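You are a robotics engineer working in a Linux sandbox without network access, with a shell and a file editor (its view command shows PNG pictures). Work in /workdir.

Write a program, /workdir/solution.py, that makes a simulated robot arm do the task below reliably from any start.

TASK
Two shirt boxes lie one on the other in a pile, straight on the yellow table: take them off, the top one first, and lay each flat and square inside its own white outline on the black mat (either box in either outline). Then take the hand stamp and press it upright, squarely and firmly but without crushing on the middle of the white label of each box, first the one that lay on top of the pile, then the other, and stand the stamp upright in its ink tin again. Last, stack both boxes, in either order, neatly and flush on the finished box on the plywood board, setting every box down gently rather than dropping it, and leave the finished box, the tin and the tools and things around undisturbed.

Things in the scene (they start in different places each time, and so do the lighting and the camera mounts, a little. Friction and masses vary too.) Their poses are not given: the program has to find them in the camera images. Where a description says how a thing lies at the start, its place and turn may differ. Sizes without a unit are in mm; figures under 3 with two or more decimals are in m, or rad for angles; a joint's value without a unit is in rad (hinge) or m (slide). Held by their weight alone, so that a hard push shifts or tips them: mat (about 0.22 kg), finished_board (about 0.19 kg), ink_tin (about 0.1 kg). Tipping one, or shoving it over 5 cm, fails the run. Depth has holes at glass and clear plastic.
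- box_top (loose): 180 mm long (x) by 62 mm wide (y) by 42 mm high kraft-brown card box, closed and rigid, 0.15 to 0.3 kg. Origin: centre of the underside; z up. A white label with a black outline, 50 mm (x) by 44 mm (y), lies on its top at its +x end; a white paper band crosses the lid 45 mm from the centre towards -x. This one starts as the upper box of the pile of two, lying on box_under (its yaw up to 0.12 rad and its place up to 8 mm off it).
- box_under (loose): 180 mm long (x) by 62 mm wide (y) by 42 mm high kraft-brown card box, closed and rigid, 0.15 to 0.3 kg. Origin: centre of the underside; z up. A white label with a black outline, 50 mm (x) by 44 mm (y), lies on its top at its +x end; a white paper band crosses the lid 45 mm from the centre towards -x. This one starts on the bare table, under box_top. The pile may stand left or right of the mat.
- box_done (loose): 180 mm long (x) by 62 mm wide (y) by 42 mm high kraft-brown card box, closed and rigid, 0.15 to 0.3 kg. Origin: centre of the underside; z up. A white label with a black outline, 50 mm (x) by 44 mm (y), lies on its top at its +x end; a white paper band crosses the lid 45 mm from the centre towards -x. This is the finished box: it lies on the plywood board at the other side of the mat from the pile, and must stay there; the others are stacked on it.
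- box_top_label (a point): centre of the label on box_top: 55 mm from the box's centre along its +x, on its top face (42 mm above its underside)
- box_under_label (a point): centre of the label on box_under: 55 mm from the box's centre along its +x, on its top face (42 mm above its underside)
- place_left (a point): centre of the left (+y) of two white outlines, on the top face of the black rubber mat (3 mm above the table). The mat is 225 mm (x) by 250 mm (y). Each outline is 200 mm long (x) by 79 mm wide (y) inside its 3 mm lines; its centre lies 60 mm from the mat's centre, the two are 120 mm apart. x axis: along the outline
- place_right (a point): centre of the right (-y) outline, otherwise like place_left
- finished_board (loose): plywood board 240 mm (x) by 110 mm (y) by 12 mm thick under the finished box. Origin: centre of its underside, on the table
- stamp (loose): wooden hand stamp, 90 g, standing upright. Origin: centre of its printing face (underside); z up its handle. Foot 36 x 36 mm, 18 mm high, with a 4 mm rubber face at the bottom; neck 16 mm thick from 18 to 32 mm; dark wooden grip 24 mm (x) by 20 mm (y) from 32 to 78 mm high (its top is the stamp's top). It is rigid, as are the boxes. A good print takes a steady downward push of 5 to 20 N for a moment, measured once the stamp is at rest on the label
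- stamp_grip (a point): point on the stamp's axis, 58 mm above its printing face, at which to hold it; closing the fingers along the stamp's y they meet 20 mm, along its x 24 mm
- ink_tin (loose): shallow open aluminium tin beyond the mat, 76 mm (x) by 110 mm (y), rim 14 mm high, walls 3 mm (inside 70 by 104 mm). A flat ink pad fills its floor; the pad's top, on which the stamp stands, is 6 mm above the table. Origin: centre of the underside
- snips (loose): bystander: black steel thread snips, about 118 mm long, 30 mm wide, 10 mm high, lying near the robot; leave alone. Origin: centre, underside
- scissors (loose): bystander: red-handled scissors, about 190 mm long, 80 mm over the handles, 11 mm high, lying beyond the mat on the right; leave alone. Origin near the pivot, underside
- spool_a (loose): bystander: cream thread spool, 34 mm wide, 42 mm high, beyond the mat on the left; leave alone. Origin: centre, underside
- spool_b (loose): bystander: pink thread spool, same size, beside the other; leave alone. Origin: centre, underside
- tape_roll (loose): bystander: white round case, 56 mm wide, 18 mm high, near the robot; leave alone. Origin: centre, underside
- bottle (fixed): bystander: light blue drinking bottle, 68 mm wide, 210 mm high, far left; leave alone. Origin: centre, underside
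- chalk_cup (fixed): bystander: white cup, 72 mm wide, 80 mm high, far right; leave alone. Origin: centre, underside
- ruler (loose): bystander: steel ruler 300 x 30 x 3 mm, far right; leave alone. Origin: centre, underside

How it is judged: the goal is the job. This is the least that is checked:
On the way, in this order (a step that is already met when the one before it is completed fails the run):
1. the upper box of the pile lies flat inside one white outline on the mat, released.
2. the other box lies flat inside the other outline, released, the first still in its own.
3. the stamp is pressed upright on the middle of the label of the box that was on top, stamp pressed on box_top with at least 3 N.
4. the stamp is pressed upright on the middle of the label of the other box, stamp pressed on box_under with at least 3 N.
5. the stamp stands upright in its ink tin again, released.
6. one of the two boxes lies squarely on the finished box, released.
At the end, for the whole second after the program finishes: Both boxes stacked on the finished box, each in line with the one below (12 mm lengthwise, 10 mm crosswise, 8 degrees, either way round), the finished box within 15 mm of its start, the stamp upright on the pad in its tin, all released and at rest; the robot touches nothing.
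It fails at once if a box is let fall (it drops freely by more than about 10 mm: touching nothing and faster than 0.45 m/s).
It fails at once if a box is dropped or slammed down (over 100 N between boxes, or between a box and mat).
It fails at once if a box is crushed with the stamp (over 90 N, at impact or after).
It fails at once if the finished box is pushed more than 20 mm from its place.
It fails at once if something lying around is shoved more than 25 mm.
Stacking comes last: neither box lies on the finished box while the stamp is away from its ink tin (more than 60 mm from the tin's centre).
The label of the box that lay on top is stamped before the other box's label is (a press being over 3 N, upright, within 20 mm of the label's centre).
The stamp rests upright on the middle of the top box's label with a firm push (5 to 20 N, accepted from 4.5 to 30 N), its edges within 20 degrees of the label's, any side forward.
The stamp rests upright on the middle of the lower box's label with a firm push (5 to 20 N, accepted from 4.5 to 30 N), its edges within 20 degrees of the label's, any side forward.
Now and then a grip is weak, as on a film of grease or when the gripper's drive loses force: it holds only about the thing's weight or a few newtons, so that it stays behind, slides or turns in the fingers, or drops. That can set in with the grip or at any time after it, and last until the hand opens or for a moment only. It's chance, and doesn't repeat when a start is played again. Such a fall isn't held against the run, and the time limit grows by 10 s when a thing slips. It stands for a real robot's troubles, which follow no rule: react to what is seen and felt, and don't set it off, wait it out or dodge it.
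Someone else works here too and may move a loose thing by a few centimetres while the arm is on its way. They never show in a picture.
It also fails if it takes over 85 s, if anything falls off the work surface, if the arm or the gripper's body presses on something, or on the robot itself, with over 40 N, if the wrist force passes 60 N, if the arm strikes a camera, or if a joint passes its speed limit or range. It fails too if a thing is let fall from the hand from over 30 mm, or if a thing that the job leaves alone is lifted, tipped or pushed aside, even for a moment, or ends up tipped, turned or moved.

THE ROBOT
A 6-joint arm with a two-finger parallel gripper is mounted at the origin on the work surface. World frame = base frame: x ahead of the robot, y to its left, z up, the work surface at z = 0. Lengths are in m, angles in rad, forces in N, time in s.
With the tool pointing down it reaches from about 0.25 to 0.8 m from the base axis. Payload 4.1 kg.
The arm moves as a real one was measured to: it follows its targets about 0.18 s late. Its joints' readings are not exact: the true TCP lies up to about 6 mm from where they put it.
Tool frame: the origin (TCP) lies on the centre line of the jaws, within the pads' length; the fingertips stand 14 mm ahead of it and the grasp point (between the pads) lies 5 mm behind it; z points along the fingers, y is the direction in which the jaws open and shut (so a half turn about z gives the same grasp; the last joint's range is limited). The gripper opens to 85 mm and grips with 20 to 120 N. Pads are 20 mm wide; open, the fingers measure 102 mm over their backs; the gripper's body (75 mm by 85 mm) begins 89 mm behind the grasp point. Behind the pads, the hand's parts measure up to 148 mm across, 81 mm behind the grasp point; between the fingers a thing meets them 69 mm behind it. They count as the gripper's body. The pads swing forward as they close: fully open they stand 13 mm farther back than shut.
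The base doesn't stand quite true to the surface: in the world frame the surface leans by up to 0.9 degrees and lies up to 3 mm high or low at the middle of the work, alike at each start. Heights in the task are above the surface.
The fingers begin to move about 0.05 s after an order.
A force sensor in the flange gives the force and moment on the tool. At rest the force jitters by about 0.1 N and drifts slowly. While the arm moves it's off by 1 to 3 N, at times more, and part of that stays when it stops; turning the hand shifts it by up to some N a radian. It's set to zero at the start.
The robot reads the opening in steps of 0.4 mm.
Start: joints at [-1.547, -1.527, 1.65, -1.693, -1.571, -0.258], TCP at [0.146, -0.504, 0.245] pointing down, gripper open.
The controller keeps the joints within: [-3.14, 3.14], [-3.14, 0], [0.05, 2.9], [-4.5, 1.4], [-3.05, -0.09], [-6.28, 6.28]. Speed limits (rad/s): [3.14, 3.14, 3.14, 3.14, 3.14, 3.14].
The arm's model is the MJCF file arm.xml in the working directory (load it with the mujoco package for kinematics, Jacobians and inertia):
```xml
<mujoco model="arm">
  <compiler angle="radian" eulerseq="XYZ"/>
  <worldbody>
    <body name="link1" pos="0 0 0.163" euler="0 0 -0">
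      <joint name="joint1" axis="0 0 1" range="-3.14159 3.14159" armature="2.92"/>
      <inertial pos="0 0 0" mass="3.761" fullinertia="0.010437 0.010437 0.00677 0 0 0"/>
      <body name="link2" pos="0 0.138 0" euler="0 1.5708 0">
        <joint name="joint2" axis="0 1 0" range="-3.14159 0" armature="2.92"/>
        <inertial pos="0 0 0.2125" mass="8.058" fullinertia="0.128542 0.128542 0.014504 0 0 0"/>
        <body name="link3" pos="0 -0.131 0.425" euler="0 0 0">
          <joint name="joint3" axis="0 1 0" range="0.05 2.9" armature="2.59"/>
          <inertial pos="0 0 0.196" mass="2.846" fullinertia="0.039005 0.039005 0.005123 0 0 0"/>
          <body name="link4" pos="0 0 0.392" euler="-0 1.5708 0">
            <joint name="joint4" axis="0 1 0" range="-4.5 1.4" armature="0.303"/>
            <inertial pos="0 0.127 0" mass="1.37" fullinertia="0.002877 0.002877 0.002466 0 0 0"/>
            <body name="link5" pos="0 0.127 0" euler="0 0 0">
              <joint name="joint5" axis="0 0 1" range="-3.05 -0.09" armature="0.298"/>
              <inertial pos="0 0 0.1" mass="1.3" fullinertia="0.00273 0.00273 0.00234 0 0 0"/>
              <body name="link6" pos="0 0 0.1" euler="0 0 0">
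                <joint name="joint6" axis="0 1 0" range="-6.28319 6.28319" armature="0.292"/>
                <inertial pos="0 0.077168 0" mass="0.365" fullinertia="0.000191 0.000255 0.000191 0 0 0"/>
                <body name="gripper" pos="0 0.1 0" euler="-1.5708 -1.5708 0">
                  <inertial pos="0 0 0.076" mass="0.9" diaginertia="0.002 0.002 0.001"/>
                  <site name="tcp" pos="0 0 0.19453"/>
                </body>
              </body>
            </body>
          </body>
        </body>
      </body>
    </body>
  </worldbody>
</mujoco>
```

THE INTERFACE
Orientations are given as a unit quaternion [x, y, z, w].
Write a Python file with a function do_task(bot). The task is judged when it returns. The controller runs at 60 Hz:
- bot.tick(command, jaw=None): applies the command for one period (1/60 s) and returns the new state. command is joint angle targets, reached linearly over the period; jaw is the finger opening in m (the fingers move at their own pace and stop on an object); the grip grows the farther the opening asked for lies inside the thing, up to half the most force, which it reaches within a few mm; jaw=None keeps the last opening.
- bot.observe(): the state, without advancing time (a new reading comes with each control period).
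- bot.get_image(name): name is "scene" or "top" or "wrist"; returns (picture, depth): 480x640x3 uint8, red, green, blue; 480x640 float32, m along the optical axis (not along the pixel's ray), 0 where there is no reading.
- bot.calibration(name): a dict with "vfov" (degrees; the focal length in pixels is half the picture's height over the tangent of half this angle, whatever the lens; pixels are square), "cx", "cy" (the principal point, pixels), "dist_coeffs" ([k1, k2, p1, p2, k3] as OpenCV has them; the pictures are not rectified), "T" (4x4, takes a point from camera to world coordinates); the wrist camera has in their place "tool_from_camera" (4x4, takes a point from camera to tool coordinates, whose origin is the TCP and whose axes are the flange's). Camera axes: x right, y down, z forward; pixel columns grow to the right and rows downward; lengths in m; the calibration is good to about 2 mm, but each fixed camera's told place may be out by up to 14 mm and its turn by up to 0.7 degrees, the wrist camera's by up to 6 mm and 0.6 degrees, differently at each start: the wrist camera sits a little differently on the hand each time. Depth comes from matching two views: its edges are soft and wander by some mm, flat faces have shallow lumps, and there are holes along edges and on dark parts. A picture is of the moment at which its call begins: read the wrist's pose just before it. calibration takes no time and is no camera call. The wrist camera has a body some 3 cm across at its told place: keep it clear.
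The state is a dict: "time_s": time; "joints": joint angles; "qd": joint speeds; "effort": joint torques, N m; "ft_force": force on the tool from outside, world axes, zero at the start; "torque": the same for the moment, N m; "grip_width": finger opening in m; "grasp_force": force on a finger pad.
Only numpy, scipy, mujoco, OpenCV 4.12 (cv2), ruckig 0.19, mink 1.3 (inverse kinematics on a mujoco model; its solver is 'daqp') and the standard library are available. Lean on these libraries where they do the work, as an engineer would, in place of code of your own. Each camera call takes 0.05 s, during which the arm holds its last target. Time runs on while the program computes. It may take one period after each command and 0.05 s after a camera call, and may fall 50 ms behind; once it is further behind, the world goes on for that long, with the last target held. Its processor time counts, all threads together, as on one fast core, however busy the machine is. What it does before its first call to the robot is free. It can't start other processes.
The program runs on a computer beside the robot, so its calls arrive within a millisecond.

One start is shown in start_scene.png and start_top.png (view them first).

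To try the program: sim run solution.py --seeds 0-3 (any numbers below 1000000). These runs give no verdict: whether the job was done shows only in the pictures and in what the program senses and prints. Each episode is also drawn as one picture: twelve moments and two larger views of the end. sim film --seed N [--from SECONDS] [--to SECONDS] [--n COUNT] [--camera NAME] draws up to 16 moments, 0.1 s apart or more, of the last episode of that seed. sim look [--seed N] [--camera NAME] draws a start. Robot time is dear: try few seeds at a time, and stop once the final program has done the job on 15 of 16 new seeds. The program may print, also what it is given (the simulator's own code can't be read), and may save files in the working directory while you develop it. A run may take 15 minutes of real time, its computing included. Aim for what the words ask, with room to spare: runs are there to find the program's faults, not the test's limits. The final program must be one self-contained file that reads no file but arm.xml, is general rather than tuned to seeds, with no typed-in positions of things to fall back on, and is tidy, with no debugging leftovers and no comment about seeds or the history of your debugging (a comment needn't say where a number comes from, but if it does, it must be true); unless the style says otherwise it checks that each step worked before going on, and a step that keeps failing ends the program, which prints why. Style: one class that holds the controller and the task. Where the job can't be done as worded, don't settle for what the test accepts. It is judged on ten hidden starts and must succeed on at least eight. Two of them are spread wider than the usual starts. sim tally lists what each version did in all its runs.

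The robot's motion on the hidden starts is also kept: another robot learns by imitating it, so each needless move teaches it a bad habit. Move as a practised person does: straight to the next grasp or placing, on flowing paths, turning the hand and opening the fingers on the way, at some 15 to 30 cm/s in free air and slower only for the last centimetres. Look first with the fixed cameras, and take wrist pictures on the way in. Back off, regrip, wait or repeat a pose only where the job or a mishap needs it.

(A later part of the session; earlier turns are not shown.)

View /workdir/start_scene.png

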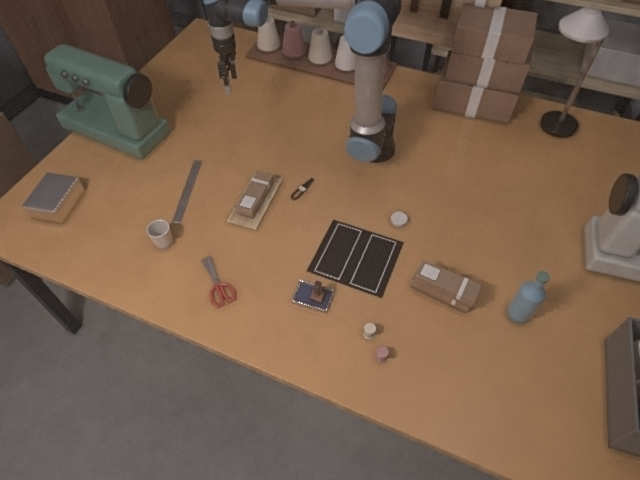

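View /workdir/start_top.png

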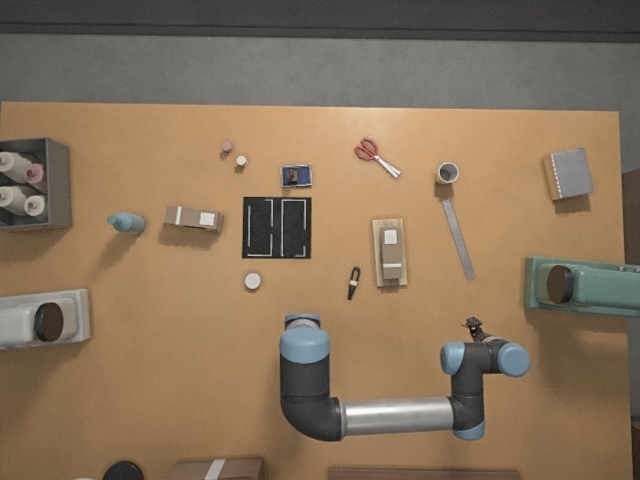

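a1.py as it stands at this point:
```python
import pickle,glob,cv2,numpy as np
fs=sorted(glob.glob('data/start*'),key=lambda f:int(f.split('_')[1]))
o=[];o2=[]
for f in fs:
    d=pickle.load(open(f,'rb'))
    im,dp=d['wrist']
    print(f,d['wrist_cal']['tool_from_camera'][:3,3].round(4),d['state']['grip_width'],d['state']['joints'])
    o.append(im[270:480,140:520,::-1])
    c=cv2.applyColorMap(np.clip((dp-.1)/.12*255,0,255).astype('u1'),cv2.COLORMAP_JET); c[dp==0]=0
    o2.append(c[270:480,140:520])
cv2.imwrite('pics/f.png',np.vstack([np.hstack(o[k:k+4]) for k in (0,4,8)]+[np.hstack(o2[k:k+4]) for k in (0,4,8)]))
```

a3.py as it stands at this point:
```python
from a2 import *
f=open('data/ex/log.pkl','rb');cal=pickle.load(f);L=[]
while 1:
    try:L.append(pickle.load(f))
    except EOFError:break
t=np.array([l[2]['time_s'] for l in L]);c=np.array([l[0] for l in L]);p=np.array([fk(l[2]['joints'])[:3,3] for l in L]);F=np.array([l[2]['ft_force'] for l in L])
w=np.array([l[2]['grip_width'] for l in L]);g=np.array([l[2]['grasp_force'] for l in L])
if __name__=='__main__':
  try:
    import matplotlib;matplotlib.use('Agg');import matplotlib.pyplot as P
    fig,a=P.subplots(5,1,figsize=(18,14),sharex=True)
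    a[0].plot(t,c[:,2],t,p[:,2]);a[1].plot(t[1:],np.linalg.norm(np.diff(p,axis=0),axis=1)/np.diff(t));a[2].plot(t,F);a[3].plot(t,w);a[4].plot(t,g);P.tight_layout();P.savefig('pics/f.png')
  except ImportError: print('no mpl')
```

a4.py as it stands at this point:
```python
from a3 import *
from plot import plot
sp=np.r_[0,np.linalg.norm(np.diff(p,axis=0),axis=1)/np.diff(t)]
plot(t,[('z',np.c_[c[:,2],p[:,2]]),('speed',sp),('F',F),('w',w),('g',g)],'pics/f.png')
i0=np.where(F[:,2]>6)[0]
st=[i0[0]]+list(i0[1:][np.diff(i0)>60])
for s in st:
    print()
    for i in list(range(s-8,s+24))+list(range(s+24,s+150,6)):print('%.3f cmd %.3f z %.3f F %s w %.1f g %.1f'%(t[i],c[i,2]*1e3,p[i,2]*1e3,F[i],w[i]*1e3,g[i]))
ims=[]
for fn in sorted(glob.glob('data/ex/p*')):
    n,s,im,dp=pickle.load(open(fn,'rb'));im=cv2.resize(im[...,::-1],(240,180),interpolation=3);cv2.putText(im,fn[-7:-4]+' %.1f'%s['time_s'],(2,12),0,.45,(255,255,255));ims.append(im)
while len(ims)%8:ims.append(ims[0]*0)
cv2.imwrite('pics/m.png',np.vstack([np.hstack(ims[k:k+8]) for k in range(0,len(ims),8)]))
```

```bash
cd /workdir; cat > solution.py <<'E'
"""Lay two shirt boxes on the mat, stamp their labels and stack them on the finished box.

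The fixed cameras give the layout. Wrist pictures taken on the move keep the pose of
everything in view, and of the thing in the hand, up to date, and each move bends towards
the newest estimate of its goal. Every setting down ends on the force sensor.

The "hand" frame is the tool frame turned half about x, so that its z points up. The frame
of a thing has its origin in the middle of its underside. Units are m, rad, N and s.
"""
from collections import deque
from itertools import product
from types import SimpleNamespace

import cv2
import mink
import mujoco
import numpy as np
import ruckig
from scipy.optimize import least_squares
from scipy.spatial import ConvexHull
from scipy.spatial.transform import Rotation

DT = 1 / 60
FLIP = np.diag([1.0, -1.0, -1.0, 1.0])

# Things. A face is the flat rectangle a thing is found by: length, width, height.
BOX = (0.180, 0.062, 0.042)
FACES = {"box": BOX, "mat": (0.225, 0.250, 0.003), "tin": (0.068, 0.102, 0.006),
         "stamp": (0.036, 0.036, 0.018)}
STAMP_HEIGHT = 0.078
# Solids as blocks about the z axis: half length, half width, bottom, top.
SOLIDS = {"box": [(0.090, 0.031, 0.0, 0.042)],
          "stamp": [(0.018, 0.018, 0.0, 0.018), (0.008, 0.008, 0.018, 0.032),
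                    (0.011, 0.011, 0.032, STAMP_HEIGHT)]}
LABEL_OFFSET = 0.055
OUTLINE = (0.200, 0.079)
OUTLINE_OFFSET = 0.060
BOARD_HEIGHT = 0.012
CLUTTER_HEIGHT = 0.018

# Hand. Its parts are blocks in the hand frame: fingers, linkage, body, camera.
HAND_PARTS = [((-0.012, -0.052, -0.014), (0.012, 0.052, 0.030)),
              ((-0.020, -0.068, 0.030), (0.020, 0.068, 0.060)),
              ((-0.038, -0.075, 0.060), (0.038, 0.075, 0.200)),
              ((0.040, -0.025, 0.150), (0.100, 0.025, 0.200))]
OPEN = 0.085
FINGERTIP_CORNER = np.array([0.010, 0.0, -0.001])
# Height of the TCP over the underside, opening on the way in, opening asked for to grip,
# least and greatest reading with the thing between the pads, turn that gives the same grasp.
GRASPS = {"box": SimpleNamespace(height=0.017, ready=OPEN, shut=0.045, widths=(0.055, 0.066), turn=np.pi),
          "stamp": SimpleNamespace(height=0.053, ready=0.055, shut=0.004, widths=(0.013, 0.027), turn=np.pi / 2)}
FIRM_GRIP = 25.0

# Motion.
CRUISE = 0.27
ACCELERATION = 1.0
CREEP = 0.007
CREEP_LENGTH = 0.003
TURN_RADIUS = 0.17
CORNER_RADIUS = 0.045
HEADROOM = 0.022
INNER_REACH = 0.32
PICTURE_TICKS = 8
PRESS = 11.0
TRIES = 5

# Vision.
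BLEED = 1.4  # pixels by which a near edge spreads in a depth picture
SEARCH = 0.07  # how far from its last place a thing is looked for in each picture


def frame(x=0.0, y=0.0, z=0.0, yaw=0.0, pitch=0.0, roll=0.0):
    matrix = np.eye(4)
    matrix[:3, :3] = Rotation.from_euler("ZYX", [yaw, pitch, roll]).as_matrix()
    matrix[:3, 3] = x, y, z
    return matrix


def unframe(matrix, near_yaw=0.0):
    """The six arguments of frame(), with the yaw within half a turn of near_yaw."""
    pose = np.r_[matrix[:3, 3], Rotation.from_matrix(matrix[:3, :3]).as_euler("ZYX")]
    pose[3] = near_yaw + wrap(pose[3] - near_yaw, 2 * np.pi)
    return pose


def wrap(angle, period):
    return (angle + period / 2) % period - period / 2


def apply(matrix, points):
    return points @ matrix[:3, :3].T + matrix[:3, 3]


def tilt(matrix):
    return np.arccos(np.clip(matrix[2, 2], -1, 1))


def corners(low, high):
    return np.array(list(product(*zip(low, high))))


def morph(mask, operation, size):
    return cv2.morphologyEx(mask.astype(np.uint8), operation, np.ones((size, size), np.uint8)) > 0


def robust_fit(columns, values, bounds):
    """Linear least squares, repeated on the points within each bound of the last fit."""
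    near = np.abs(values - np.median(values)) < bounds[0]
    for bound in bounds[1:]:
        solution = np.linalg.lstsq(columns[near], values[near], rcond=None)[0]
        near = np.abs(values - columns @ solution) < bound
    return solution, near


def solid_distance(kind, points):
    """Signed distance of points, given in the thing's frame, from its surface."""
    distances = []
    for half_x, half_y, bottom, top in SOLIDS[kind]:
        beyond = np.abs(points - [0, 0, (bottom + top) / 2]) - [half_x, half_y, (top - bottom) / 2]
        distances.append(np.linalg.norm(np.maximum(beyond, 0), axis=-1) + np.minimum(beyond.max(-1), 0))
    return np.min(distances, axis=0)


def coloured_like(kind, rgb):
    """Cells with the colour of the mat or the ink pad; other faces go by height alone."""
    red, blue = rgb[..., 0].astype(np.float32), rgb[..., 2].astype(np.float32)
    if kind == "mat":
        return morph((red - blue < 0.17 * (red + blue) + 2) & (red < 135), cv2.MORPH_CLOSE, 5)
    if kind == "tin":
        return blue > 1.12 * red + 2
    return np.ones(red.shape, bool)


class BoxStamper:
    def __init__(self, bot):
        cv2.setNumThreads(1)
        model = mujoco.MjModel.from_xml_path("arm.xml")
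        self.measured = mink.Configuration(model)
        self.commanded = mink.Configuration(model)
        self.reach = mink.FrameTask("tcp", "site", position_cost=1.0, orientation_cost=1.0)
        self.joint_limits = [mink.ConfigurationLimit(model)]
        self.blend = ruckig.Ruckig(6)
        self.bot = bot
        self.cameras = {name: self.camera(bot.calibration(name)) for name in ("top", "scene", "wrist")}
        self.state = bot.observe()
        self.commanded.update(self.state["joints"])
        self.pose = unframe(self.hand())
        self.jaw = OPEN
        self.forces = deque([self.state["ft_force"]], maxlen=20)
        self.things = []
        self.obstacles = np.zeros((0, 3))
        self.held = None
        self.grip = np.eye(4)  # pose of the held thing in the hand frame
        self.first_grip = np.eye(4)
        self.source = np.eye(4)  # where the held thing was picked up

    # ---------------------------------------------------------------- the task

    def run(self):
        self.calibrate_wrist()
        upper, lower, finished, self.mat, self.tin, self.stamp = self.survey()

        # The far outline is filled and cleared first, so no box is carried over the other.
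        side = np.sign((np.linalg.inv(self.mat.pose) @ upper.pose)[1, 3])
        self.place(upper, self.outline(-side))
        self.place(lower, self.outline(side))
        for box, where in ((upper, -side), (lower, side)):
            self.place(box, self.outline(where), slack=0.003)

        for box in (upper, lower):
            self.stamp_label(box)
        self.place(self.stamp, self.site(self.tin, lambda: frame(), (0.010, 0.020, np.inf)))

        self.place(upper, self.lid(finished))
        for _ in range(TRIES):
            self.place(lower, self.lid(upper))
            self.withdraw(0.06)
            if self.lies_at(lower, self.lid(upper), slack=0.002):
                return
        raise RuntimeError("the last box does not stay on the stack")

    def site(self, base, offset, tolerance):
        """A place on the face of base, and how far (x, y, yaw) a thing may lie off it."""
        return SimpleNamespace(base=base, tolerance=np.array(tolerance),
                               pose=lambda: base.pose @ frame(z=FACES[base.kind][2]) @ offset())

    def outline(self, side):
        return self.site(self.mat, lambda: frame(y=side * OUTLINE_OFFSET), (0.005, 0.004, 0.03))

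    def lid(self, box):
        return self.site(box, frame, (0.005, 0.004, 0.05))

    def lies_at(self, thing, site, slack=0.0):
        if thing.lost:
            return False
        offset = np.linalg.inv(site.pose()) @ thing.pose
        x, y, z, yaw = unframe(offset)[:4]
        errors = np.abs([x, y, wrap(yaw, GRASPS[thing.kind].turn)])
        return (np.all(errors < site.tolerance + [slack, slack, 0]) and abs(z) < 0.005 + slack
                and tilt(offset) < 0.08)

    def place(self, thing, site, slack=0.0):
        """Bring a thing to a site, until it is seen lying there released."""
        for attempt in range(TRIES + 1):
            if self.held is None and self.lies_at(thing, site, slack):
                return
            if attempt < TRIES and self.fetch(thing) and self.deliver(site):
                self.release()
        raise RuntimeError(f"could not put the {thing.name} on the {site.base.name}")

    def stamp_label(self, box):
        label = self.site(box, lambda: frame(x=np.copysign(LABEL_OFFSET, box.label)), (0.004, 0.004, 0.12))
        for _ in range(TRIES):
            if not (self.fetch(self.stamp) and self.deliver(label)):
                continue
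            if not self.press():
                print("the stamp slides in the fingers: gripping it anew")
                self.release()
            elif self.lies_at(self.stamp, label):
                return
        raise RuntimeError(f"could not stamp the {box.name}")

    # ---------------------------------------------------------------- handling

    def fetch(self, thing):
        """Grip a thing where it lies, unless it is in the hand already."""
        if self.held is thing:
            return True
        if thing.lost:
            self.search(thing)
        grasp = GRASPS[thing.kind]
        self.grip = frame(z=-grasp.height)
        outcome = self.move(lambda: thing.pose, grasp.turn, sight=thing, jaw=grasp.ready)
        if outcome != "arrived":
            print(f"reaching for the {thing.name}: {outcome}")
            thing.lost = True
            return False

        self.wait(0.3, until=lambda: np.linalg.norm(self.hand()[:3, 3] - self.pose[:3]) < 0.004)
        self.jaw = grasp.shut
        self.wait(0.6, until=lambda: self.state["grasp_force"] > FIRM_GRIP)
        self.wait(2 * DT)
        self.held = thing
        if self.dropped() or self.state["grasp_force"] < FIRM_GRIP:
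            print(f"no firm grip on the {thing.name}")
            self.release()
            return False
        x, _, z, yaw = unframe(np.linalg.inv(self.hand()) @ thing.pose)[:4]
        self.grip = frame(x, 0, z)
        self.held_turn = frame(yaw=yaw - wrap(yaw, grasp.turn))
        self.look()
        self.first_grip, self.source = self.grip, thing.pose
        return True

    def deliver(self, site):
        """Carry the held thing to a site and lower it until it rests there, still gripped."""
        thing = self.held
        turn = GRASPS[thing.kind].turn
        outcome = self.move(site.pose, turn, sight=site.base, landing=True)
        if outcome == "arrived" and self.touch_down(site.pose()):
            return True
        if self.dropped():
            print(f"the {thing.name} fell out of the hand")
            self.held, thing.lost, self.jaw = None, True, OPEN
            return False
        print(f"carrying the {thing.name}: {'not set down' if outcome == 'arrived' else outcome}")
        if outcome == "slipping":
            self.move(lambda: self.source, turn, landing=True, heed_slip=False)
            if self.touch_down(self.source):
                self.release()
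        else:
            self.look_past(site.base)
        return False

    def touch_down(self, rest):
        """Creep down to first contact. True if the held thing then lies at the height of rest."""
        floor = self.pose[2] - CREEP_LENGTH - 0.005
        while self.pose[2] > floor and not self.dropped():
            self.unloaded = np.median([force[2] for force in self.forces])
            if self.state["ft_force"][2] - self.unloaded < 2.0:
                self.pose[2] -= CREEP * DT
                self.step()
                continue
            # The arm lags its target, so the target is taken back to where the arm is.
            self.pose[2] = self.hand()[2, 3]
            self.wait(3 * DT)
            if self.state["ft_force"][2] - self.unloaded > 1.5:
                break
        self.look()
        return not self.dropped() and abs(self.held.pose[2, 3] - rest[2, 3]) < 0.004

    def press(self):
        """Hold a steady push with the stamp. False if it gives way in the fingers."""
        start, steady = self.hand()[2, 3], 0.0
        for _ in range(int(3.0 / DT)):
            error = PRESS - (self.state["ft_force"][2] - self.unloaded)
            steady = steady + DT if abs(error) < 4.0 else 0.0
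            if steady > 0.6 or start - self.hand()[2, 3] > 0.003:
                break
            self.pose[2] -= 0.00025 * np.clip(error, -20, 20) * DT
            self.step()
        self.look()
        return steady > 0.6

    def release(self):
        thing, width = self.held, self.state["grip_width"]
        self.held, self.jaw = None, GRASPS[thing.kind].ready
        self.wait(0.5, until=lambda: self.state["grip_width"] > min(width + 0.010, self.jaw - 0.002))
        thing.pose = frame(*unframe(thing.pose)[:4])
        thing.certainty = np.zeros((3, 3))
        self.look()
        thing.lost = thing.seen < self.view.time

    def dropped(self):
        if self.held is None:
            return False
        least, most = GRASPS[self.held.kind].widths
        return not least < self.state["grip_width"] < most

    def slipping(self):
        """True if the grip is failing while the thing is still over the place it came from."""
        _, _, slide, _, turn, _ = unframe(np.linalg.inv(self.first_grip) @ self.grip)
        weak = abs(slide) > 0.004 or abs(turn) > 0.08 or self.state["grasp_force"] < FIRM_GRIP / 2
        return weak and np.linalg.norm((self.hand() @ self.grip - self.source)[:2, 3]) < 0.04

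    def withdraw(self, height):
        goal = frame(*(self.pose + [0, 0, height, 0, 0, 0]))
        self.move_hand(goal)
        self.wait(0.2)
        self.look()

    def move_hand(self, goal):
        return self.move(lambda: goal @ self.grip, 2 * np.pi, heed_slip=False)

    def look_past(self, base):
        """Step up and aside, to see a place that the held thing hides."""
        x, y, z = base.pose[:3, 3]
        aside = frame(x, y, z + 0.16, self.pose[3]) @ frame(y=0.08)
        self.move_hand(aside)
        self.wait(0.2)
        self.look()

    def search(self, thing):
        raise RuntimeError(f"lost the {thing.name}")

    # ---------------------------------------------------------------- motion

    def hand(self):
        self.measured.update(self.state["joints"])
        return self.measured.get_transform_frame_to_world("tcp", "site").as_matrix() @ FLIP

    def step(self):
        """Command self.pose and self.jaw for one period."""
        self.reach.set_target(mink.SE3.from_matrix(frame(*self.pose) @ FLIP))
        for _ in range(2):
            velocity = mink.solve_ik(self.commanded, [self.reach], 1.0, "daqp", 1e-5, limits=self.joint_limits)
            self.commanded.integrate_inplace(velocity, 1.0)
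        self.forces.append(self.state["ft_force"])
        self.state = self.bot.tick(self.commanded.q, self.jaw)

    def wait(self, seconds, until=lambda: False):
        for _ in range(round(seconds / DT)):
            if until():
                return
            self.step()

    def move(self, target, turn, sight=None, landing=False, jaw=None, heed_slip=True):
        """Bring the grip frame to target(), give or take a multiple of turn, in one sweep.

        The target is read again after every picture. The hand goes down past the gate
        above it only when lined up and when the thing `sight` has been seen on this move.
        A landing ends just short of the target, at creeping speed.
        """
        def goal(spin, near_yaw):
            pose = unframe(target() @ frame(yaw=spin) @ np.linalg.inv(self.grip), near_yaw)
            return pose + [0, 0, CREEP_LENGTH * landing, 0, 0, 0]

        spins = np.arange(0, 2 * np.pi - 0.1, turn)
        spins = sorted(spins, key=lambda spin: abs(goal(spin, self.pose[3])[3] - self.pose[3]))[:2]
        path, spin = min(((self.plan(goal(spin, self.pose[3]), landing), spin) for spin in spins),
                         key=lambda option: option[0].cost)
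        end = path.poses[-1]

        shift = ruckig.InputParameter(6)
        shift.max_velocity = [0.12] * 3 + [0.8] * 3
        shift.max_acceleration = [0.8] * 3 + [4.0] * 3
        shift.max_jerk = [10.0] * 3 + [50.0] * 3
        trajectory = ruckig.Trajectory(6)
        wanted, began = np.zeros(6), self.state["time_s"]
        along, speed, waited, ticks, outcome = 0.0, 0.0, 0.0, 0, None

        def advance(seconds):
            nonlocal along, speed, waited
            gap = wanted - shift.current_position
            miss = np.hypot(*gap[:2]) + 0.09 * np.abs(gap[3:]).sum()
            in_sight = sight is None or (sight.seen >= began and self.well_seen(sight))
            lined_up = in_sight and miss < (0.003 if along <= path.gate else 0.006)
            stop = along if outcome else path.along[-1] if lined_up else path.gate
            final = CREEP if landing and stop == path.along[-1] else 0.0
            allowed = min(np.interp(along + speed * seconds, path.along, path.speeds),
                          np.sqrt(final ** 2 + 2 * ACCELERATION * abs(stop - along)),
                          abs(stop - along) / seconds + final)
            speed += np.clip(np.sign(stop - along) * allowed - speed,
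                             -2 * ACCELERATION * seconds, ACCELERATION * seconds)
            along = np.clip(along + speed * seconds, 0, path.along[-1])
            waited += seconds * (not lined_up and abs(along - path.gate) < 0.001)
            if along >= path.leave and (lined_up or along <= path.gate + 0.002):
                shift.target_position = wanted
                self.jaw = jaw or self.jaw
            self.blend.calculate(shift, trajectory)
            shift.current_position, shift.current_velocity, shift.current_acceleration = trajectory.at_time(seconds)
            self.pose = np.array([np.interp(along, path.along, column) for column in path.poses.T])
            self.pose += shift.current_position
            return along >= path.along[-1] - 1e-5 and np.abs(gap[:3]).max() < 0.0005

        while True:
            ticks += 1
            near_contact = landing and path.along[-1] - along < 0.008
            if ticks % PICTURE_TICKS or near_contact or outcome:
                arrived = advance(DT)
                self.step()
            else:
                # A picture holds the target for three periods: lead by half of them.
                advance(2.5 * DT)
                self.step()
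                self.look()
                wanted = goal(spin, end[3]) - end
                advance(1.5 * DT)
                arrived = False

            push = self.state["ft_force"] - np.median(self.forces, axis=0)
            if near_contact and push[2] > 3.0:
                return "arrived"
            if push[2] > 12.0 or (np.linalg.norm(push) > 18.0 and along > path.leave):
                self.pose = unframe(self.hand(), self.pose[3]) + [0, 0, 0.003, 0, 0, 0]
                self.wait(0.2)
                return "blocked"
            if outcome is None:
                if self.dropped():
                    outcome = "dropped"
                elif self.held is not None and heed_slip and along < path.gate and self.slipping():
                    outcome = "slipping"
                elif waited > 1.2:
                    outcome = "cannot see it"
                elif arrived:
                    return "arrived"
            elif abs(speed) < 1e-3:
                return outcome

    def plan(self, end, landing):
        """A rounded path from self.pose up, over whatever is in the way, and down to end."""
        start = self.pose
        scale = np.array([1, 1, 1] + [TURN_RADIUS] * 3)
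        if np.linalg.norm(np.delete((end - start) * scale, 2)) < 0.006:
            knots, rise, descent = np.array([start, end]), 0.0, np.inf
        else:
            knots = min((self.arch(start, end, window) for window in ((0.0, 0.9), (0.4, 1.0))),
                        key=lambda poses: round(poses[:, 2].max(), 2))
            rise, descent = knots[0, 2] - start[2], knots[-1, 2] - end[2]
            knots = np.vstack([start, knots, end])

        def lengths(poses):
            steps = np.linalg.norm(np.diff(poses, axis=0) * scale, axis=1)
            return np.r_[0, np.cumsum(steps + 1e-9)]

        total = lengths(knots)[-1]
        marks = np.linspace(0, total, int(total / 0.002) + 3)
        poses = np.column_stack([np.interp(marks, lengths(knots), column) for column in knots.T])
        # Round the corners with a running mean whose window shrinks towards both ends.
        index = np.arange(len(marks))
        half = np.minimum(np.minimum(index, index[::-1]) // 2, int(CORNER_RADIUS / 0.004))
        for _ in range(2):
            sums = np.vstack([np.zeros(6), np.cumsum(poses, axis=0)])
            poses = (sums[index + half + 1] - sums[index - half]) / (2 * half + 1)[:, None]

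        along = lengths(poses)
        bend = np.linalg.norm(np.gradient(np.gradient(poses[:, :3], along, axis=0), along, axis=0), axis=1)
        speeds = np.minimum(CRUISE, np.sqrt(2 * ACCELERATION / (bend + 1e-6)))
        speeds = np.minimum(speeds, np.sqrt(CREEP ** 2 + (0.5 if landing else 0.8) * (along[-1] - along)))
        for i in index[-2::-1]:
            speeds[i] = min(speeds[i], np.sqrt(speeds[i + 1] ** 2 + 2 * ACCELERATION * (along[i + 1] - along[i])))
        leave = np.interp(max(rise - HEADROOM / 2, 0), marks, along)
        gate = np.interp(total - max(descent - HEADROOM / 2, 0), marks, along)
        unwinding = 0.2 * max(abs(self.commanded.q[5] - (end[3] - start[3])) - 4.0, 0)
        return SimpleNamespace(poses=poses, along=along, speeds=speeds, leave=min(leave, gate), gate=gate,
                               cost=along[-1] + 0.1 * abs(end[3] - start[3]) + unwinding)

    def arch(self, start, end, window):
        """Poses from above start to above end, the hand turning within a window of the way."""
        share = np.linspace(0, 1, 31)
        poses = start + share[:, None] * (end - start)
        turned = np.clip((share - window[0]) / (window[1] - window[0]), 0, 1)
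        poses[:, 3:] = start[3:] + ((turned + turned ** 2 * (3 - 2 * turned)) / 2)[:, None] * (end - start)[3:]
        radius = np.hypot(poses[:, 0], poses[:, 1])
        closest = radius.argmin()
        if 0 < closest < len(share) - 1:
            bow = max(min(INNER_REACH, radius[0], radius[-1]) - radius[closest], 0)
            poses[:, :2] += np.outer(4 * share * (1 - share) * bow, poses[closest, :2] / radius[closest])

        heights = self.clear_heights(poses)
        heights[[0, -1]] = np.maximum(heights[[0, -1]], [start[2], end[2]])
        outline = np.vstack([np.c_[share, heights], [[0, -1], [1, -1]]])
        ridge = np.sort([i for i in ConvexHull(outline).vertices if i < len(share)])
        poses[:, 2] = np.interp(share, share[ridge], heights[ridge])
        if self.held is None:
            poses[:, 2] += 4 * share * (1 - share) * min(0.1 * np.linalg.norm((end - start)[:2]), 0.025)
        return poses

    def clear_heights(self, poses):
        """Least TCP height at each pose that keeps the hand and its load over everything."""
        points, margins = [self.obstacles], [np.full(len(self.obstacles), 0.025)]
        for thing in self.things:
            if thing.kind in SOLIDS and thing is not self.held:
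                for half_x, half_y, bottom, top in SOLIDS[thing.kind]:
                    grid = product(np.linspace(-half_x, half_x, int(half_x / 0.01) + 2), (-half_y, 0, half_y), [top])
                    points.append(apply(thing.pose, np.array(list(grid))))
                    margins.append(np.full(len(points[-1]), 0.015))
        points, margins = np.vstack(points), np.concatenate(margins)

        parts = [corners(*part) for part in HAND_PARTS]
        if self.held is not None:
            half_x, half_y, _, top = SOLIDS[self.held.kind][0]
            parts.append(apply(self.grip, corners((-half_x, -half_y, 0), (half_x, half_y, top))))
        leans = Rotation.from_euler("YX", poses[:, 4:]).as_matrix()
        offset = points[None, :, :2] - poses[:, None, :2]
        cos, sin = np.cos(poses[:, 3:4]), np.sin(poses[:, 3:4])
        x, y = cos * offset[..., 0] + sin * offset[..., 1], cos * offset[..., 1] - sin * offset[..., 0]
        heights = np.zeros(len(poses))
        for part in parts:
            leaning = leans @ part.T
            low, high = leaning.min(axis=2), leaning.max(axis=2)
            distance = np.hypot(x - np.clip(x, low[:, :1], high[:, :1]), y - np.clip(y, low[:, 1:2], high[:, 1:2]))
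            # What stands close by at either end counts only where the way comes closer still.
            near = distance <= np.clip(np.minimum(distance[0], distance[-1]) - 0.003, 0, margins)
            tallest = np.where(near, points[:, 2], 0).max(axis=1)
            heights = np.maximum(heights, np.maximum(tallest, CLUTTER_HEIGHT) + HEADROOM - low[:, 2])
        return heights

    # ---------------------------------------------------------------- cameras

    @staticmethod
    def camera(calibration):
        focal = 240 / np.tan(np.radians(calibration["vfov"]) / 2)
        matrix = np.array([[focal, 0, calibration["cx"]], [0, focal, calibration["cy"]], [0, 0, 1]])
        maps = cv2.initUndistortRectifyMap(matrix, np.asarray(calibration["dist_coeffs"], float), None, matrix,
                                           (640, 480), cv2.CV_32FC1)
        mount = calibration["T"] if "T" in calibration else FLIP @ calibration["tool_from_camera"]
        return SimpleNamespace(matrix=matrix, maps=maps, mount=np.array(mount))

    def picture(self, name):
        """A rectified picture with the pose of its camera."""
        camera = self.cameras[name]
        self.state = self.bot.observe()
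        hand, time = self.hand(), self.state["time_s"]
        rgb, depth = self.bot.get_image(name)
        self.state = self.bot.observe()
        return SimpleNamespace(rgb=cv2.remap(rgb, *camera.maps, cv2.INTER_LINEAR),
                               depth=cv2.remap(cv2.medianBlur(depth, 5), *camera.maps, cv2.INTER_NEAREST),
                               matrix=camera.matrix, hand=hand, time=time,
                               pose=hand @ camera.mount if name == "wrist" else camera.mount)

    @staticmethod
    def cloud(view, pose, stride):
        """Every stride-th pixel as a point, for a camera at pose; NaN without a reading."""
        depth = view.depth[::stride, ::stride]
        depth = np.where(depth > 0, depth, np.nan)
        x = (np.arange(0, 640, stride) - view.matrix[0, 2]) / view.matrix[0, 0]
        y = (np.arange(0, 480, stride) - view.matrix[1, 2]) / view.matrix[1, 1]
        return cv2.transform(np.dstack([x * depth, y[:, None] * depth, depth]), pose[:3])

    @staticmethod
    def unwarp(view, plane, half, cell):
        """The picture on a square grid in a plane: colour, and height over it of what is seen."""
        seen = np.linalg.inv(view.pose) @ plane
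        size = 2 * half + 1
        to_camera = seen[:3, [0, 1, 3]] @ [[cell, 0, -half * cell], [0, cell, -half * cell], [0, 0, 1]]
        warp = view.matrix @ to_camera
        rgb = cv2.warpPerspective(view.rgb, warp, (size, size), flags=cv2.INTER_LINEAR | cv2.WARP_INVERSE_MAP)
        depth = cv2.warpPerspective(view.depth, warp, (size, size), flags=cv2.INTER_NEAREST | cv2.WARP_INVERSE_MAP)
        steps = np.arange(size, dtype=np.float32)
        plane_depth = to_camera[2, 0] * steps + (to_camera[2, 1] * steps + to_camera[2, 2])[:, None]
        rise = np.linalg.inv(seen)[2, 3] * (1 - depth / plane_depth)
        return rgb, np.where(depth > 0, rise, np.nan).astype(np.float32)

    def calibrate_wrist(self):
        """Correct the wrist camera's place on the hand by the open fingertips in its picture."""
        camera, view = self.cameras["wrist"], self.picture("wrist")
        (focal, _, cx), (_, _, cy), _ = camera.matrix
        near = morph(view.depth < 0.28, cv2.MORPH_OPEN, 5)
        near[:int(cy)] = False
        tops, edges = [], []
        for side in (-1, 1):
            columns = int(cx) + side * np.arange(160)
            finger = near[:, columns]
            top = np.argmax(finger.sum(axis=1) >= 6)
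            tops.append(top + BLEED)
            edges.append(columns[finger[top + 5:top + 35].argmax(axis=1)].mean() + side * BLEED)
        distance = focal * self.state["grip_width"] / (edges[1] - edges[0]) + FINGERTIP_CORNER[0] * camera.mount[0, 2]
        ray = np.array([(np.mean(edges) - cx) / focal, (np.mean(tops) - cy) / focal, 1])
        error = apply(camera.mount, ray * distance) - FINGERTIP_CORNER
        if np.linalg.norm(error) < 0.015:
            camera.mount[:3, 3] -= error

    def fixed_picture(self, name):
        """A picture from a fixed camera, its pose corrected so that the table lies at z = 0."""
        view = self.picture(name)
        points = self.cloud(view, view.pose, 6).reshape(-1, 3)
        points = points[(np.hypot(points[:, 0], points[:, 1]) < 0.8) & (points[:, 0] > 0.2)]
        middle = points[:, :2].mean(axis=0)
        columns = np.c_[points[:, :2] - middle, np.ones(len(points))]
        (slope_x, slope_y, height), _ = robust_fit(columns, points[:, 2], (0.03, 0.012, 0.007, 0.007))
        view.pose = frame(*middle) @ np.linalg.inv(frame(*middle, height, 0, -slope_x, slope_y)) @ view.pose
        return view

    def survey(self):
        """Find the things of the job and the obstacles with the fixed cameras."""
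        wanted = [("upper box", "box", BOX[2]), ("finished box", "box", BOARD_HEIGHT), ("mat", "mat", 0.0),
                  ("ink tin", "tin", 0.0)]
        views, poses = [self.fixed_picture("top")], []
        for name, kind, base in wanted:
            pose = self.find_face(views[0], kind, base)
            if pose is None:
                views[1:] = views[1:] or [self.fixed_picture("scene")]
                pose = self.find_face(views[1], kind, base)
            if pose is None:
                raise RuntimeError(f"the {name} is not to be seen")
            poses.append(pose)
        pile, finished, mat, tin = poses

        points = self.cloud(views[0], views[0].pose, 1)
        raised = morph((points[..., 2] > CLUTTER_HEIGHT + 0.008) & (points[..., 2] < 0.225), cv2.MORPH_OPEN, 3)
        points = points[raised]
        radius = np.hypot(points[:, 0], points[:, 1])
        points = points[(radius > 0.27) & (radius < 0.95) & (points[:, 0] > 0.1)]

        def over(pose, size):
            return np.all(np.abs(apply(np.linalg.inv(pose), points)[:, :2]) < np.array(size[:2]) / 2 + 0.018, axis=1)

        handle = points[over(tin, FACES["tin"]) & (points[:, 2] > 0.05)]
        stamp = tin @ frame(z=FACES["tin"][2])
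        if len(handle):
            stamp[:2, 3] = np.median(handle[:, :2], axis=0)
        points = points[~(over(pile, BOX) | over(finished, BOX) | over(tin, FACES["tin"]))]
        points = points[np.argsort(-points[:, 2])]
        self.obstacles = points[np.unique(np.round(points[:, :2] / 0.012), axis=0, return_index=True)[1]]

        found = [("upper box", "box", pile), ("lower box", "box", pile @ frame(z=-BOX[2])),
                 ("finished box", "box", finished), ("mat", "mat", mat), ("ink tin", "tin", tin),
                 ("stamp", "stamp", stamp)]
        self.things = [SimpleNamespace(name=name, kind=kind, pose=pose, certainty=np.zeros((3, 3)), seen=-1.0,
                                       label=0.0, lost=False) for name, kind, pose in found]
        return self.things

    def find_face(self, view, kind, base):
        """Pose of the patch in the arm's reach that is most like the face of a thing standing at base."""
        length, width, height = FACES[kind]
        half, cell = 220, 0.003
        plane = frame(x=0.5, z=base + height)
        rgb, rise = self.unwarp(view, plane, half, cell)
        mask = coloured_like(kind, rgb) & ~(np.abs(rise) > 0.011) & (rgb.any(axis=2) & (kind != "box") | (rise < 1))
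        mask = morph(morph(mask, cv2.MORPH_CLOSE, 3), cv2.MORPH_OPEN, 2 if kind == "tin" else 7)
        best, least = None, 0.05
        for contour in cv2.findContours(mask.astype(np.uint8), cv2.RETR_EXTERNAL, cv2.CHAIN_APPROX_SIMPLE)[0]:
            centre, sides, angle = cv2.minAreaRect(contour)
            if (sides[0] > sides[1]) != (length > width):
                sides, angle = sides[::-1], angle + 90
            x, y, _ = apply(plane, np.r_[(np.array(centre) - half) * cell, 0])
            error = np.abs((np.array(sides) + 1) * cell - [length, width]).sum()
            if error < least and x > 0.1 and 0.22 < np.hypot(x, y) < 0.85:
                best, least = frame(x, y, base, np.radians(angle)), error
        return best

    # ---------------------------------------------------------------- tracking

    def look(self):
        """Take a wrist picture and update everything it shows."""
        view = self.view = self.picture("wrist")
        if self.held is not None and not self.dropped():
            self.measure_grip(view)
        for thing in self.things:
            x, y, z = apply(np.linalg.inv(view.pose), thing.pose[:3, 3])
            if thing is not self.held and not thing.lost and abs(x) < 0.75 * z + 0.03 and abs(y) < 0.55 * z + 0.03:
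                self.track(view, thing)

    def measure_grip(self, view):
        """Pose of the held thing in the hand, from its profile midway between the fingers."""
        points = self.cloud(view, self.cameras["wrist"].mount, 2).reshape(-1, 3)
        points = points[(np.abs(points[:, 1]) < 0.005) & (points[:, 2] < 0.07)]
        x, _, z, _, pitch, _ = unframe(self.grip)
        if self.held.kind == "box":
            middle = points[(points[:, 0] > -0.03) & (points[:, 0] < 0.05)]
            (slope, top), _ = robust_fit(np.c_[middle[:, 0], np.ones(len(middle))], middle[:, 2], (0.02, 0.004, 0.002))
            pitch = -np.arctan(slope)
            lid = frame(z=top, pitch=pitch)
            x = (np.linalg.inv(lid) @ self.grip)[0, 3]
            along, _, height = apply(np.linalg.inv(lid), points).T
            on_lid = np.abs(height) < 0.002
            if np.any(on_lid) and np.any((along > along[on_lid].max()) & (height < 0)):
                x = np.percentile(along[on_lid], 99.5) - BOX[0] / 2 - BLEED * 0.15 / view.matrix[0, 0]
            x, _, z = apply(lid, np.array([x, 0, -BOX[2]]))
        else:
            points = points[(np.abs(points[:, 0]) < 0.05) & (points[:, 2] > z - 0.02)]
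            handle = points[(np.abs(points[:, 0]) < 0.02) & (points[:, 2] < 0.045), 2]
            if len(handle) > 20:
                z = np.percentile(handle, 90) - STAMP_HEIGHT * np.cos(pitch)

                def misfit(guess):
                    return solid_distance("stamp", apply(np.linalg.inv(frame(guess[0], 0, guess[1], 0, guess[2])), points))

                points = points[np.abs(misfit([x, z, pitch])) < 0.012][::3]
                x, z, pitch = least_squares(misfit, [x, z, pitch], loss="cauchy", f_scale=0.0007,
                                            x_scale=[1, 1, 20], max_nfev=12).x
        if abs(pitch) < 0.025:  # within the camera's own error: the thing is level
            x, pitch = x + np.sin(pitch) * GRASPS[self.held.kind].height, 0.0
        self.grip = frame(x, 0, z, 0, pitch)
        self.held.pose = view.hand @ self.grip @ self.held_turn

    def well_seen(self, thing):
        return np.linalg.eigvalsh(thing.certainty)[0] > 1.0

    def track(self, view, thing):
        """Update a thing's pose from the visible edges of its face."""
        length, width, height = FACES[thing.kind]
        face = thing.pose @ frame(z=height)
        cell, search, turns = max(length, 0.1) / 120, SEARCH, np.radians(np.arange(-25, 26, 5))
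        if thing.kind == "stamp":
            face = self.find_handle(view, thing)
            search, turns = 0.004, np.radians(np.arange(-45, 45, 5))
            if face is None:
                return
        half = int((max(length, width) / 2 + search + 0.012) / cell)
        x = np.arange(-half, half + 1, dtype=np.float32) * cell
        y = x[:, None]

        def within(pose, size, margin):
            (a, b, _, c), (d, e, _, f) = (np.linalg.inv(pose) @ face)[:2].tolist()
            return ((np.abs(a * x + (b * y + c)) < size[0] / 2 + margin)
                    & (np.abs(d * x + (e * y + f)) < size[1] / 2 + margin))

        rgb, rise = self.unwarp(view, face, half, cell)
        if thing.kind != "stamp":
            level = rise[within(face, (length, width), 0) & coloured_like(thing.kind, rgb) & (np.abs(rise) < 0.016)]
            if len(level) * cell ** 2 < 0.08 * length * width:
                return
            face = face @ frame(z=np.median(level))
            rgb, rise = self.unwarp(view, face, half, cell)

        hidden = morph(rise > 0.004 + 0.008 * (thing.kind == "tin"), cv2.MORPH_DILATE, 5)
        for other in self.things:
            if thing.kind == other.kind and other is not thing and other is not self.held and not other.lost:
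                if abs(other.pose[2, 3] - thing.pose[2, 3]) < 0.02:
                    hidden |= within(other.pose, BOX, 0.004)
        like = coloured_like(thing.kind, rgb) & (rise > (-0.0025 if thing.kind in SOLIDS else -0.008))
        inside = morph(like, cv2.MORPH_OPEN, 3) & ~hidden
        outside = ~like & ~hidden & ~np.isnan(rise)
        evidence = inside.astype(np.float32) - outside

        guess = self.match_rectangle(evidence, cell, length, width, search, turns)
        covered = within(face @ frame(*guess[:2], 0, guess[2]), (length, width), -0.003)
        if inside[covered].mean() < 0.25 or outside[covered].sum() > 0.15 * inside[covered].sum():
            return
        prior = unframe(np.linalg.inv(face) @ thing.pose)[[0, 1, 3]]
        moved = np.hypot(*(guess - prior)[:2]) > 0.008 or abs(guess[2] - prior[2]) > 0.12
        memory = np.zeros((3, 3)) if moved else 0.3 * thing.certainty
        bleed = BLEED * (view.pose[2, 3] - face[2, 3]) / view.matrix[0, 0] * (thing.kind in SOLIDS)
        guess, thing.certainty = self.fit_edges(evidence, hidden, cell, length / 2 + bleed, width / 2 + bleed,
                                                guess, guess if moved else prior, memory)
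        placed = face @ frame(*guess[:2], 0, guess[2])
        if thing.kind == "box":
            thing.label += self.label_vote(rgb, inside, [within(placed @ frame(x=end * 0.067), (0.018, 0.030), 0)
                                                         for end in (1, 0, -1)])
        lift = 0.0 if thing.kind == "stamp" else np.median(rise[inside & covered])
        thing.pose, thing.seen = placed @ frame(z=lift - height), view.time

    def find_handle(self, view, stamp):
        """The frame of the top of the stamp's foot, placed by the top of its handle."""
        top, cell, half = stamp.pose @ frame(z=STAMP_HEIGHT), 0.001, int(SEARCH / 0.001)
        for bound in (0.016, 0.003):
            rise = self.unwarp(view, top, half, cell)[1]
            count, labels, stats, centres = cv2.connectedComponentsWithStats(
                morph(np.abs(rise) < bound, cv2.MORPH_OPEN, 7).astype(np.uint8))
            fitting = [i for i in range(1, count) if 280 < stats[i, cv2.CC_STAT_AREA] < 1100]
            if not fitting:
                return None
            i = min(fitting, key=lambda i: np.linalg.norm(centres[i] - half))
            top = top @ frame(*(centres[i] - half) * cell, np.percentile(rise[labels == i], 70))
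            half = 30
        return top @ frame(z=FACES["stamp"][2] - STAMP_HEIGHT)

    @staticmethod
    def match_rectangle(evidence, cell, length, width, search, turns):
        """Rough (x, y, yaw) of the rectangle that best explains the evidence, near the middle."""
        coarse = cv2.pyrDown(evidence)
        cell *= 2
        middle, span = (len(evidence) - 1) / 4, int(search / cell)
        inner = tuple(2 * int(side / cell / 2) + 1 for side in (length, width))
        outer = (inner[0] + 6, inner[1] + 6)
        size = 2 * span + max(outer)
        window = np.s_[size // 2 - span:size // 2 + span + 1]
        steps = np.arange(-span, span + 1)
        reluctance = 0.15 * min(inner) * np.hypot(steps, steps[:, None])
        best = (-np.inf, None)
        for turn in turns:
            rotation = frame(yaw=turn)[:2, :2]
            warp = np.c_[rotation, middle - rotation @ [size // 2, size // 2]]
            turned = cv2.warpAffine(coarse, warp, (size, size), flags=cv2.INTER_LINEAR | cv2.WARP_INVERSE_MAP)
            face = np.maximum(turned, 0)
            score = (cv2.boxFilter(turned + face, -1, inner, normalize=False)
                     - cv2.boxFilter(face, -1, outer, normalize=False))[window, window]
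            score = score - reluctance - 0.03 * inner[0] * inner[1] * abs(turn)
            row, column = np.unravel_index(score.argmax(), score.shape)
            if score[row, column] > best[0]:
                best = score[row, column], np.r_[rotation @ [steps[column], steps[row]] * cell, turn]
        return best[1]

    @staticmethod
    def fit_edges(evidence, hidden, cell, half_x, half_y, guess, prior, memory):
        """Refine (x, y, yaw) on the edges that show; what they leave open stays with the prior.

        Returns the pose and its information matrix, in units of edge samples.
        """
        places, normals = [], []
        for sign in (-1, 1):
            for y in np.arange(0.004 - half_y, half_y - 0.003, 2 * cell):
                places.append((sign * half_x, y))
                normals.append((sign, 0))
            for x in np.arange(0.004 - half_x, half_x - 0.003, 2 * cell):
                places.append((x, sign * half_y))
                normals.append((0, sign))
        places, normals = np.array(places), np.array(normals)
        lever = (places[:, 0] * normals[:, 1] - places[:, 1] * normals[:, 0]) / half_x
        units, across = np.array([1, 1, half_x]), np.arange(-5, 6) * cell
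        layers = np.dstack([evidence, hidden.astype(np.float32)])
        for _ in range(3):
            rotation = frame(yaw=guess[2])[:2, :2]
            probes = (places[:, None] + across[:, None] * normals[:, None]) @ rotation.T + guess[:2]
            probes = (probes / cell + len(evidence) // 2).astype(np.float32)
            profile, blocked = np.moveaxis(cv2.remap(layers, probes, None, cv2.INTER_LINEAR), 2, 0)
            usable = (profile[:, 0] > 0.5) & (profile[:, -1] < -0.5) & ~blocked.any(axis=1)
            offsets = profile.sum(axis=1) * cell / 2
            jacobian = np.c_[normals @ rotation.T, lever]
            step, weights = np.zeros(3), usable * 1.0
            for _ in range(3):
                information = (jacobian.T * weights) @ jacobian + memory
                step = np.linalg.solve(information + 0.3 * np.eye(3), (jacobian.T * weights) @ offsets
                                       + (memory + 0.3 * np.eye(3)) @ ((prior - guess) * units))
                weights = usable / (1 + ((offsets - jacobian @ step) / 0.002) ** 2)
            guess = guess + step / units
        return guess, information

    @staticmethod
    def label_vote(rgb, inside, patches):
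        """Above zero if the +x end of a lid looks white beside its middle or the -x end does not."""
        whiteness = []
        for patch in patches:
            shown = rgb[patch & inside]
            whiteness.append(shown[:, 2].mean() / shown[:, 0].mean() if len(shown) > 0.3 * patch.sum() else np.nan)
        ahead, middle, behind = whiteness
        return np.nansum([ahead - middle - 0.08, middle + 0.08 - behind, ahead - behind])


def do_task(bot):
    try:
        BoxStamper(bot).run()
    except RuntimeError as reason:
        print(f"stopped: {reason}")
E
cat > off.py <<'E'
# offline replay of recorded pictures
import pickle,glob,numpy as np,cv2,time,sys
import solution as S
np.set_printoptions(precision=1,suppress=True,linewidth=220)
class Fake:
    def __init__(s,cal):s.cal=cal
    def calibration(s,n):return s.cal[n]
    def observe(s):return s.state
    def get_image(s,n):return s.img[n]
def show(t):
    p=S.unframe(t.pose);return '%s[%.1f %.1f %.1f %.1f° c%.0f]'%(t.name[:5],*(p[:3]*1e3),np.degrees(p[3]),np.linalg.eigvalsh(t.certainty)[0])
def load(fn):
    n,s,im,dp=pickle.load(open(fn,'rb'));return n,s,im,(dp/1e4).astype('f4')
if __name__=='__main__':
  for f in sorted(glob.glob('data/start*'),key=lambda f:int(f.split('_')[1])):
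    d=pickle.load(open(f,'rb'));b=Fake({n:d[n+'_cal'] for n in('top','scene','wrist')});b.state=d['state'];b.img=d
    c=S.BoxStamper(b);m0=c.cameras['wrist'].mount.copy();c.calibrate_wrist();t=time.process_time();th=c.survey();t=time.process_time()-t
    print((c.cameras['wrist'].mount-m0)[:3,3]*1e3,' '.join(show(x) for x in th if x.name!='lower box'),len(c.obstacles),'%.3f'%t)
    v=c.fixed_picture('scene');o=[]
    for (k,base),x in zip([('box',.042),('box',.012),('mat',0),('tin',0)],[th[0],th[2],th[3],th[4]]):
        p=c.find_face(v,k,base);o.append(None if p is None else np.r_[(p-x.pose)[:2,3]*1e3,np.degrees(S.wrap(S.unframe(p)[3]-S.unframe(x.pose)[3],np.pi))])
    print('    scene-top',*o)
  cal=pickle.load(open('data/ex/log.pkl','rb'));b=Fake(cal);fs=sorted(glob.glob('data/ex/p*'))
  n,b.state,im,dp=load(fs[0]);b.img={'wrist':(im,dp),'top':load(fs[1])[2:]};c=S.BoxStamper(b);c.calibrate_wrist();th=c.survey();print(*map(show,th))
  for i,f in enumerate(fs[2:],3):
    n,b.state,im,dp=load(f)
    if n!='wrist':continue
    b.img={n:(im,dp)};c.state=b.state
    if i in(14,44):
        c.held=th[0] if i==14 else th[5];x,_,z,yaw=S.unframe(np.linalg.inv(c.hand())@c.held.pose)[:4];c.grip=S.frame(x,0,z);print('grip',x,z);c.held_turn=S.frame(yaw=yaw-S.wrap(yaw,np.pi/2))
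    if i==29:c.held=None;th[0].pose=S.frame(*S.unframe(th[0].pose)[:4]);th[0].certainty*=0
    t=time.process_time();c.look();t=time.process_time()-t
    print(i,'%.0fms'%(t*1e3),*[show(x) for x in th if x.seen==c.view.time],(S.unframe(c.grip)[[0,2,4]]*[1e3,1e3,57.3],show(c.held)) if c.held else '')
  print([x.label for x in th])
E
python off.py
```

```text
Traceback (most recent call last):
  File "/workdir/off.py", line 17, in <module>
    c=S.BoxStamper(b);m0=c.cameras['wrist'].mount.copy();c.calibrate_wrist();t=time.process_time();th=c.survey();t=time.process_time()-t
                                                                                                      ~~~~~~~~^^
  File "/workdir/solution.py", line 626, in survey
    raise RuntimeError(f"the {name} is not to be seen")
RuntimeError: the ink tin is not to be seen
```

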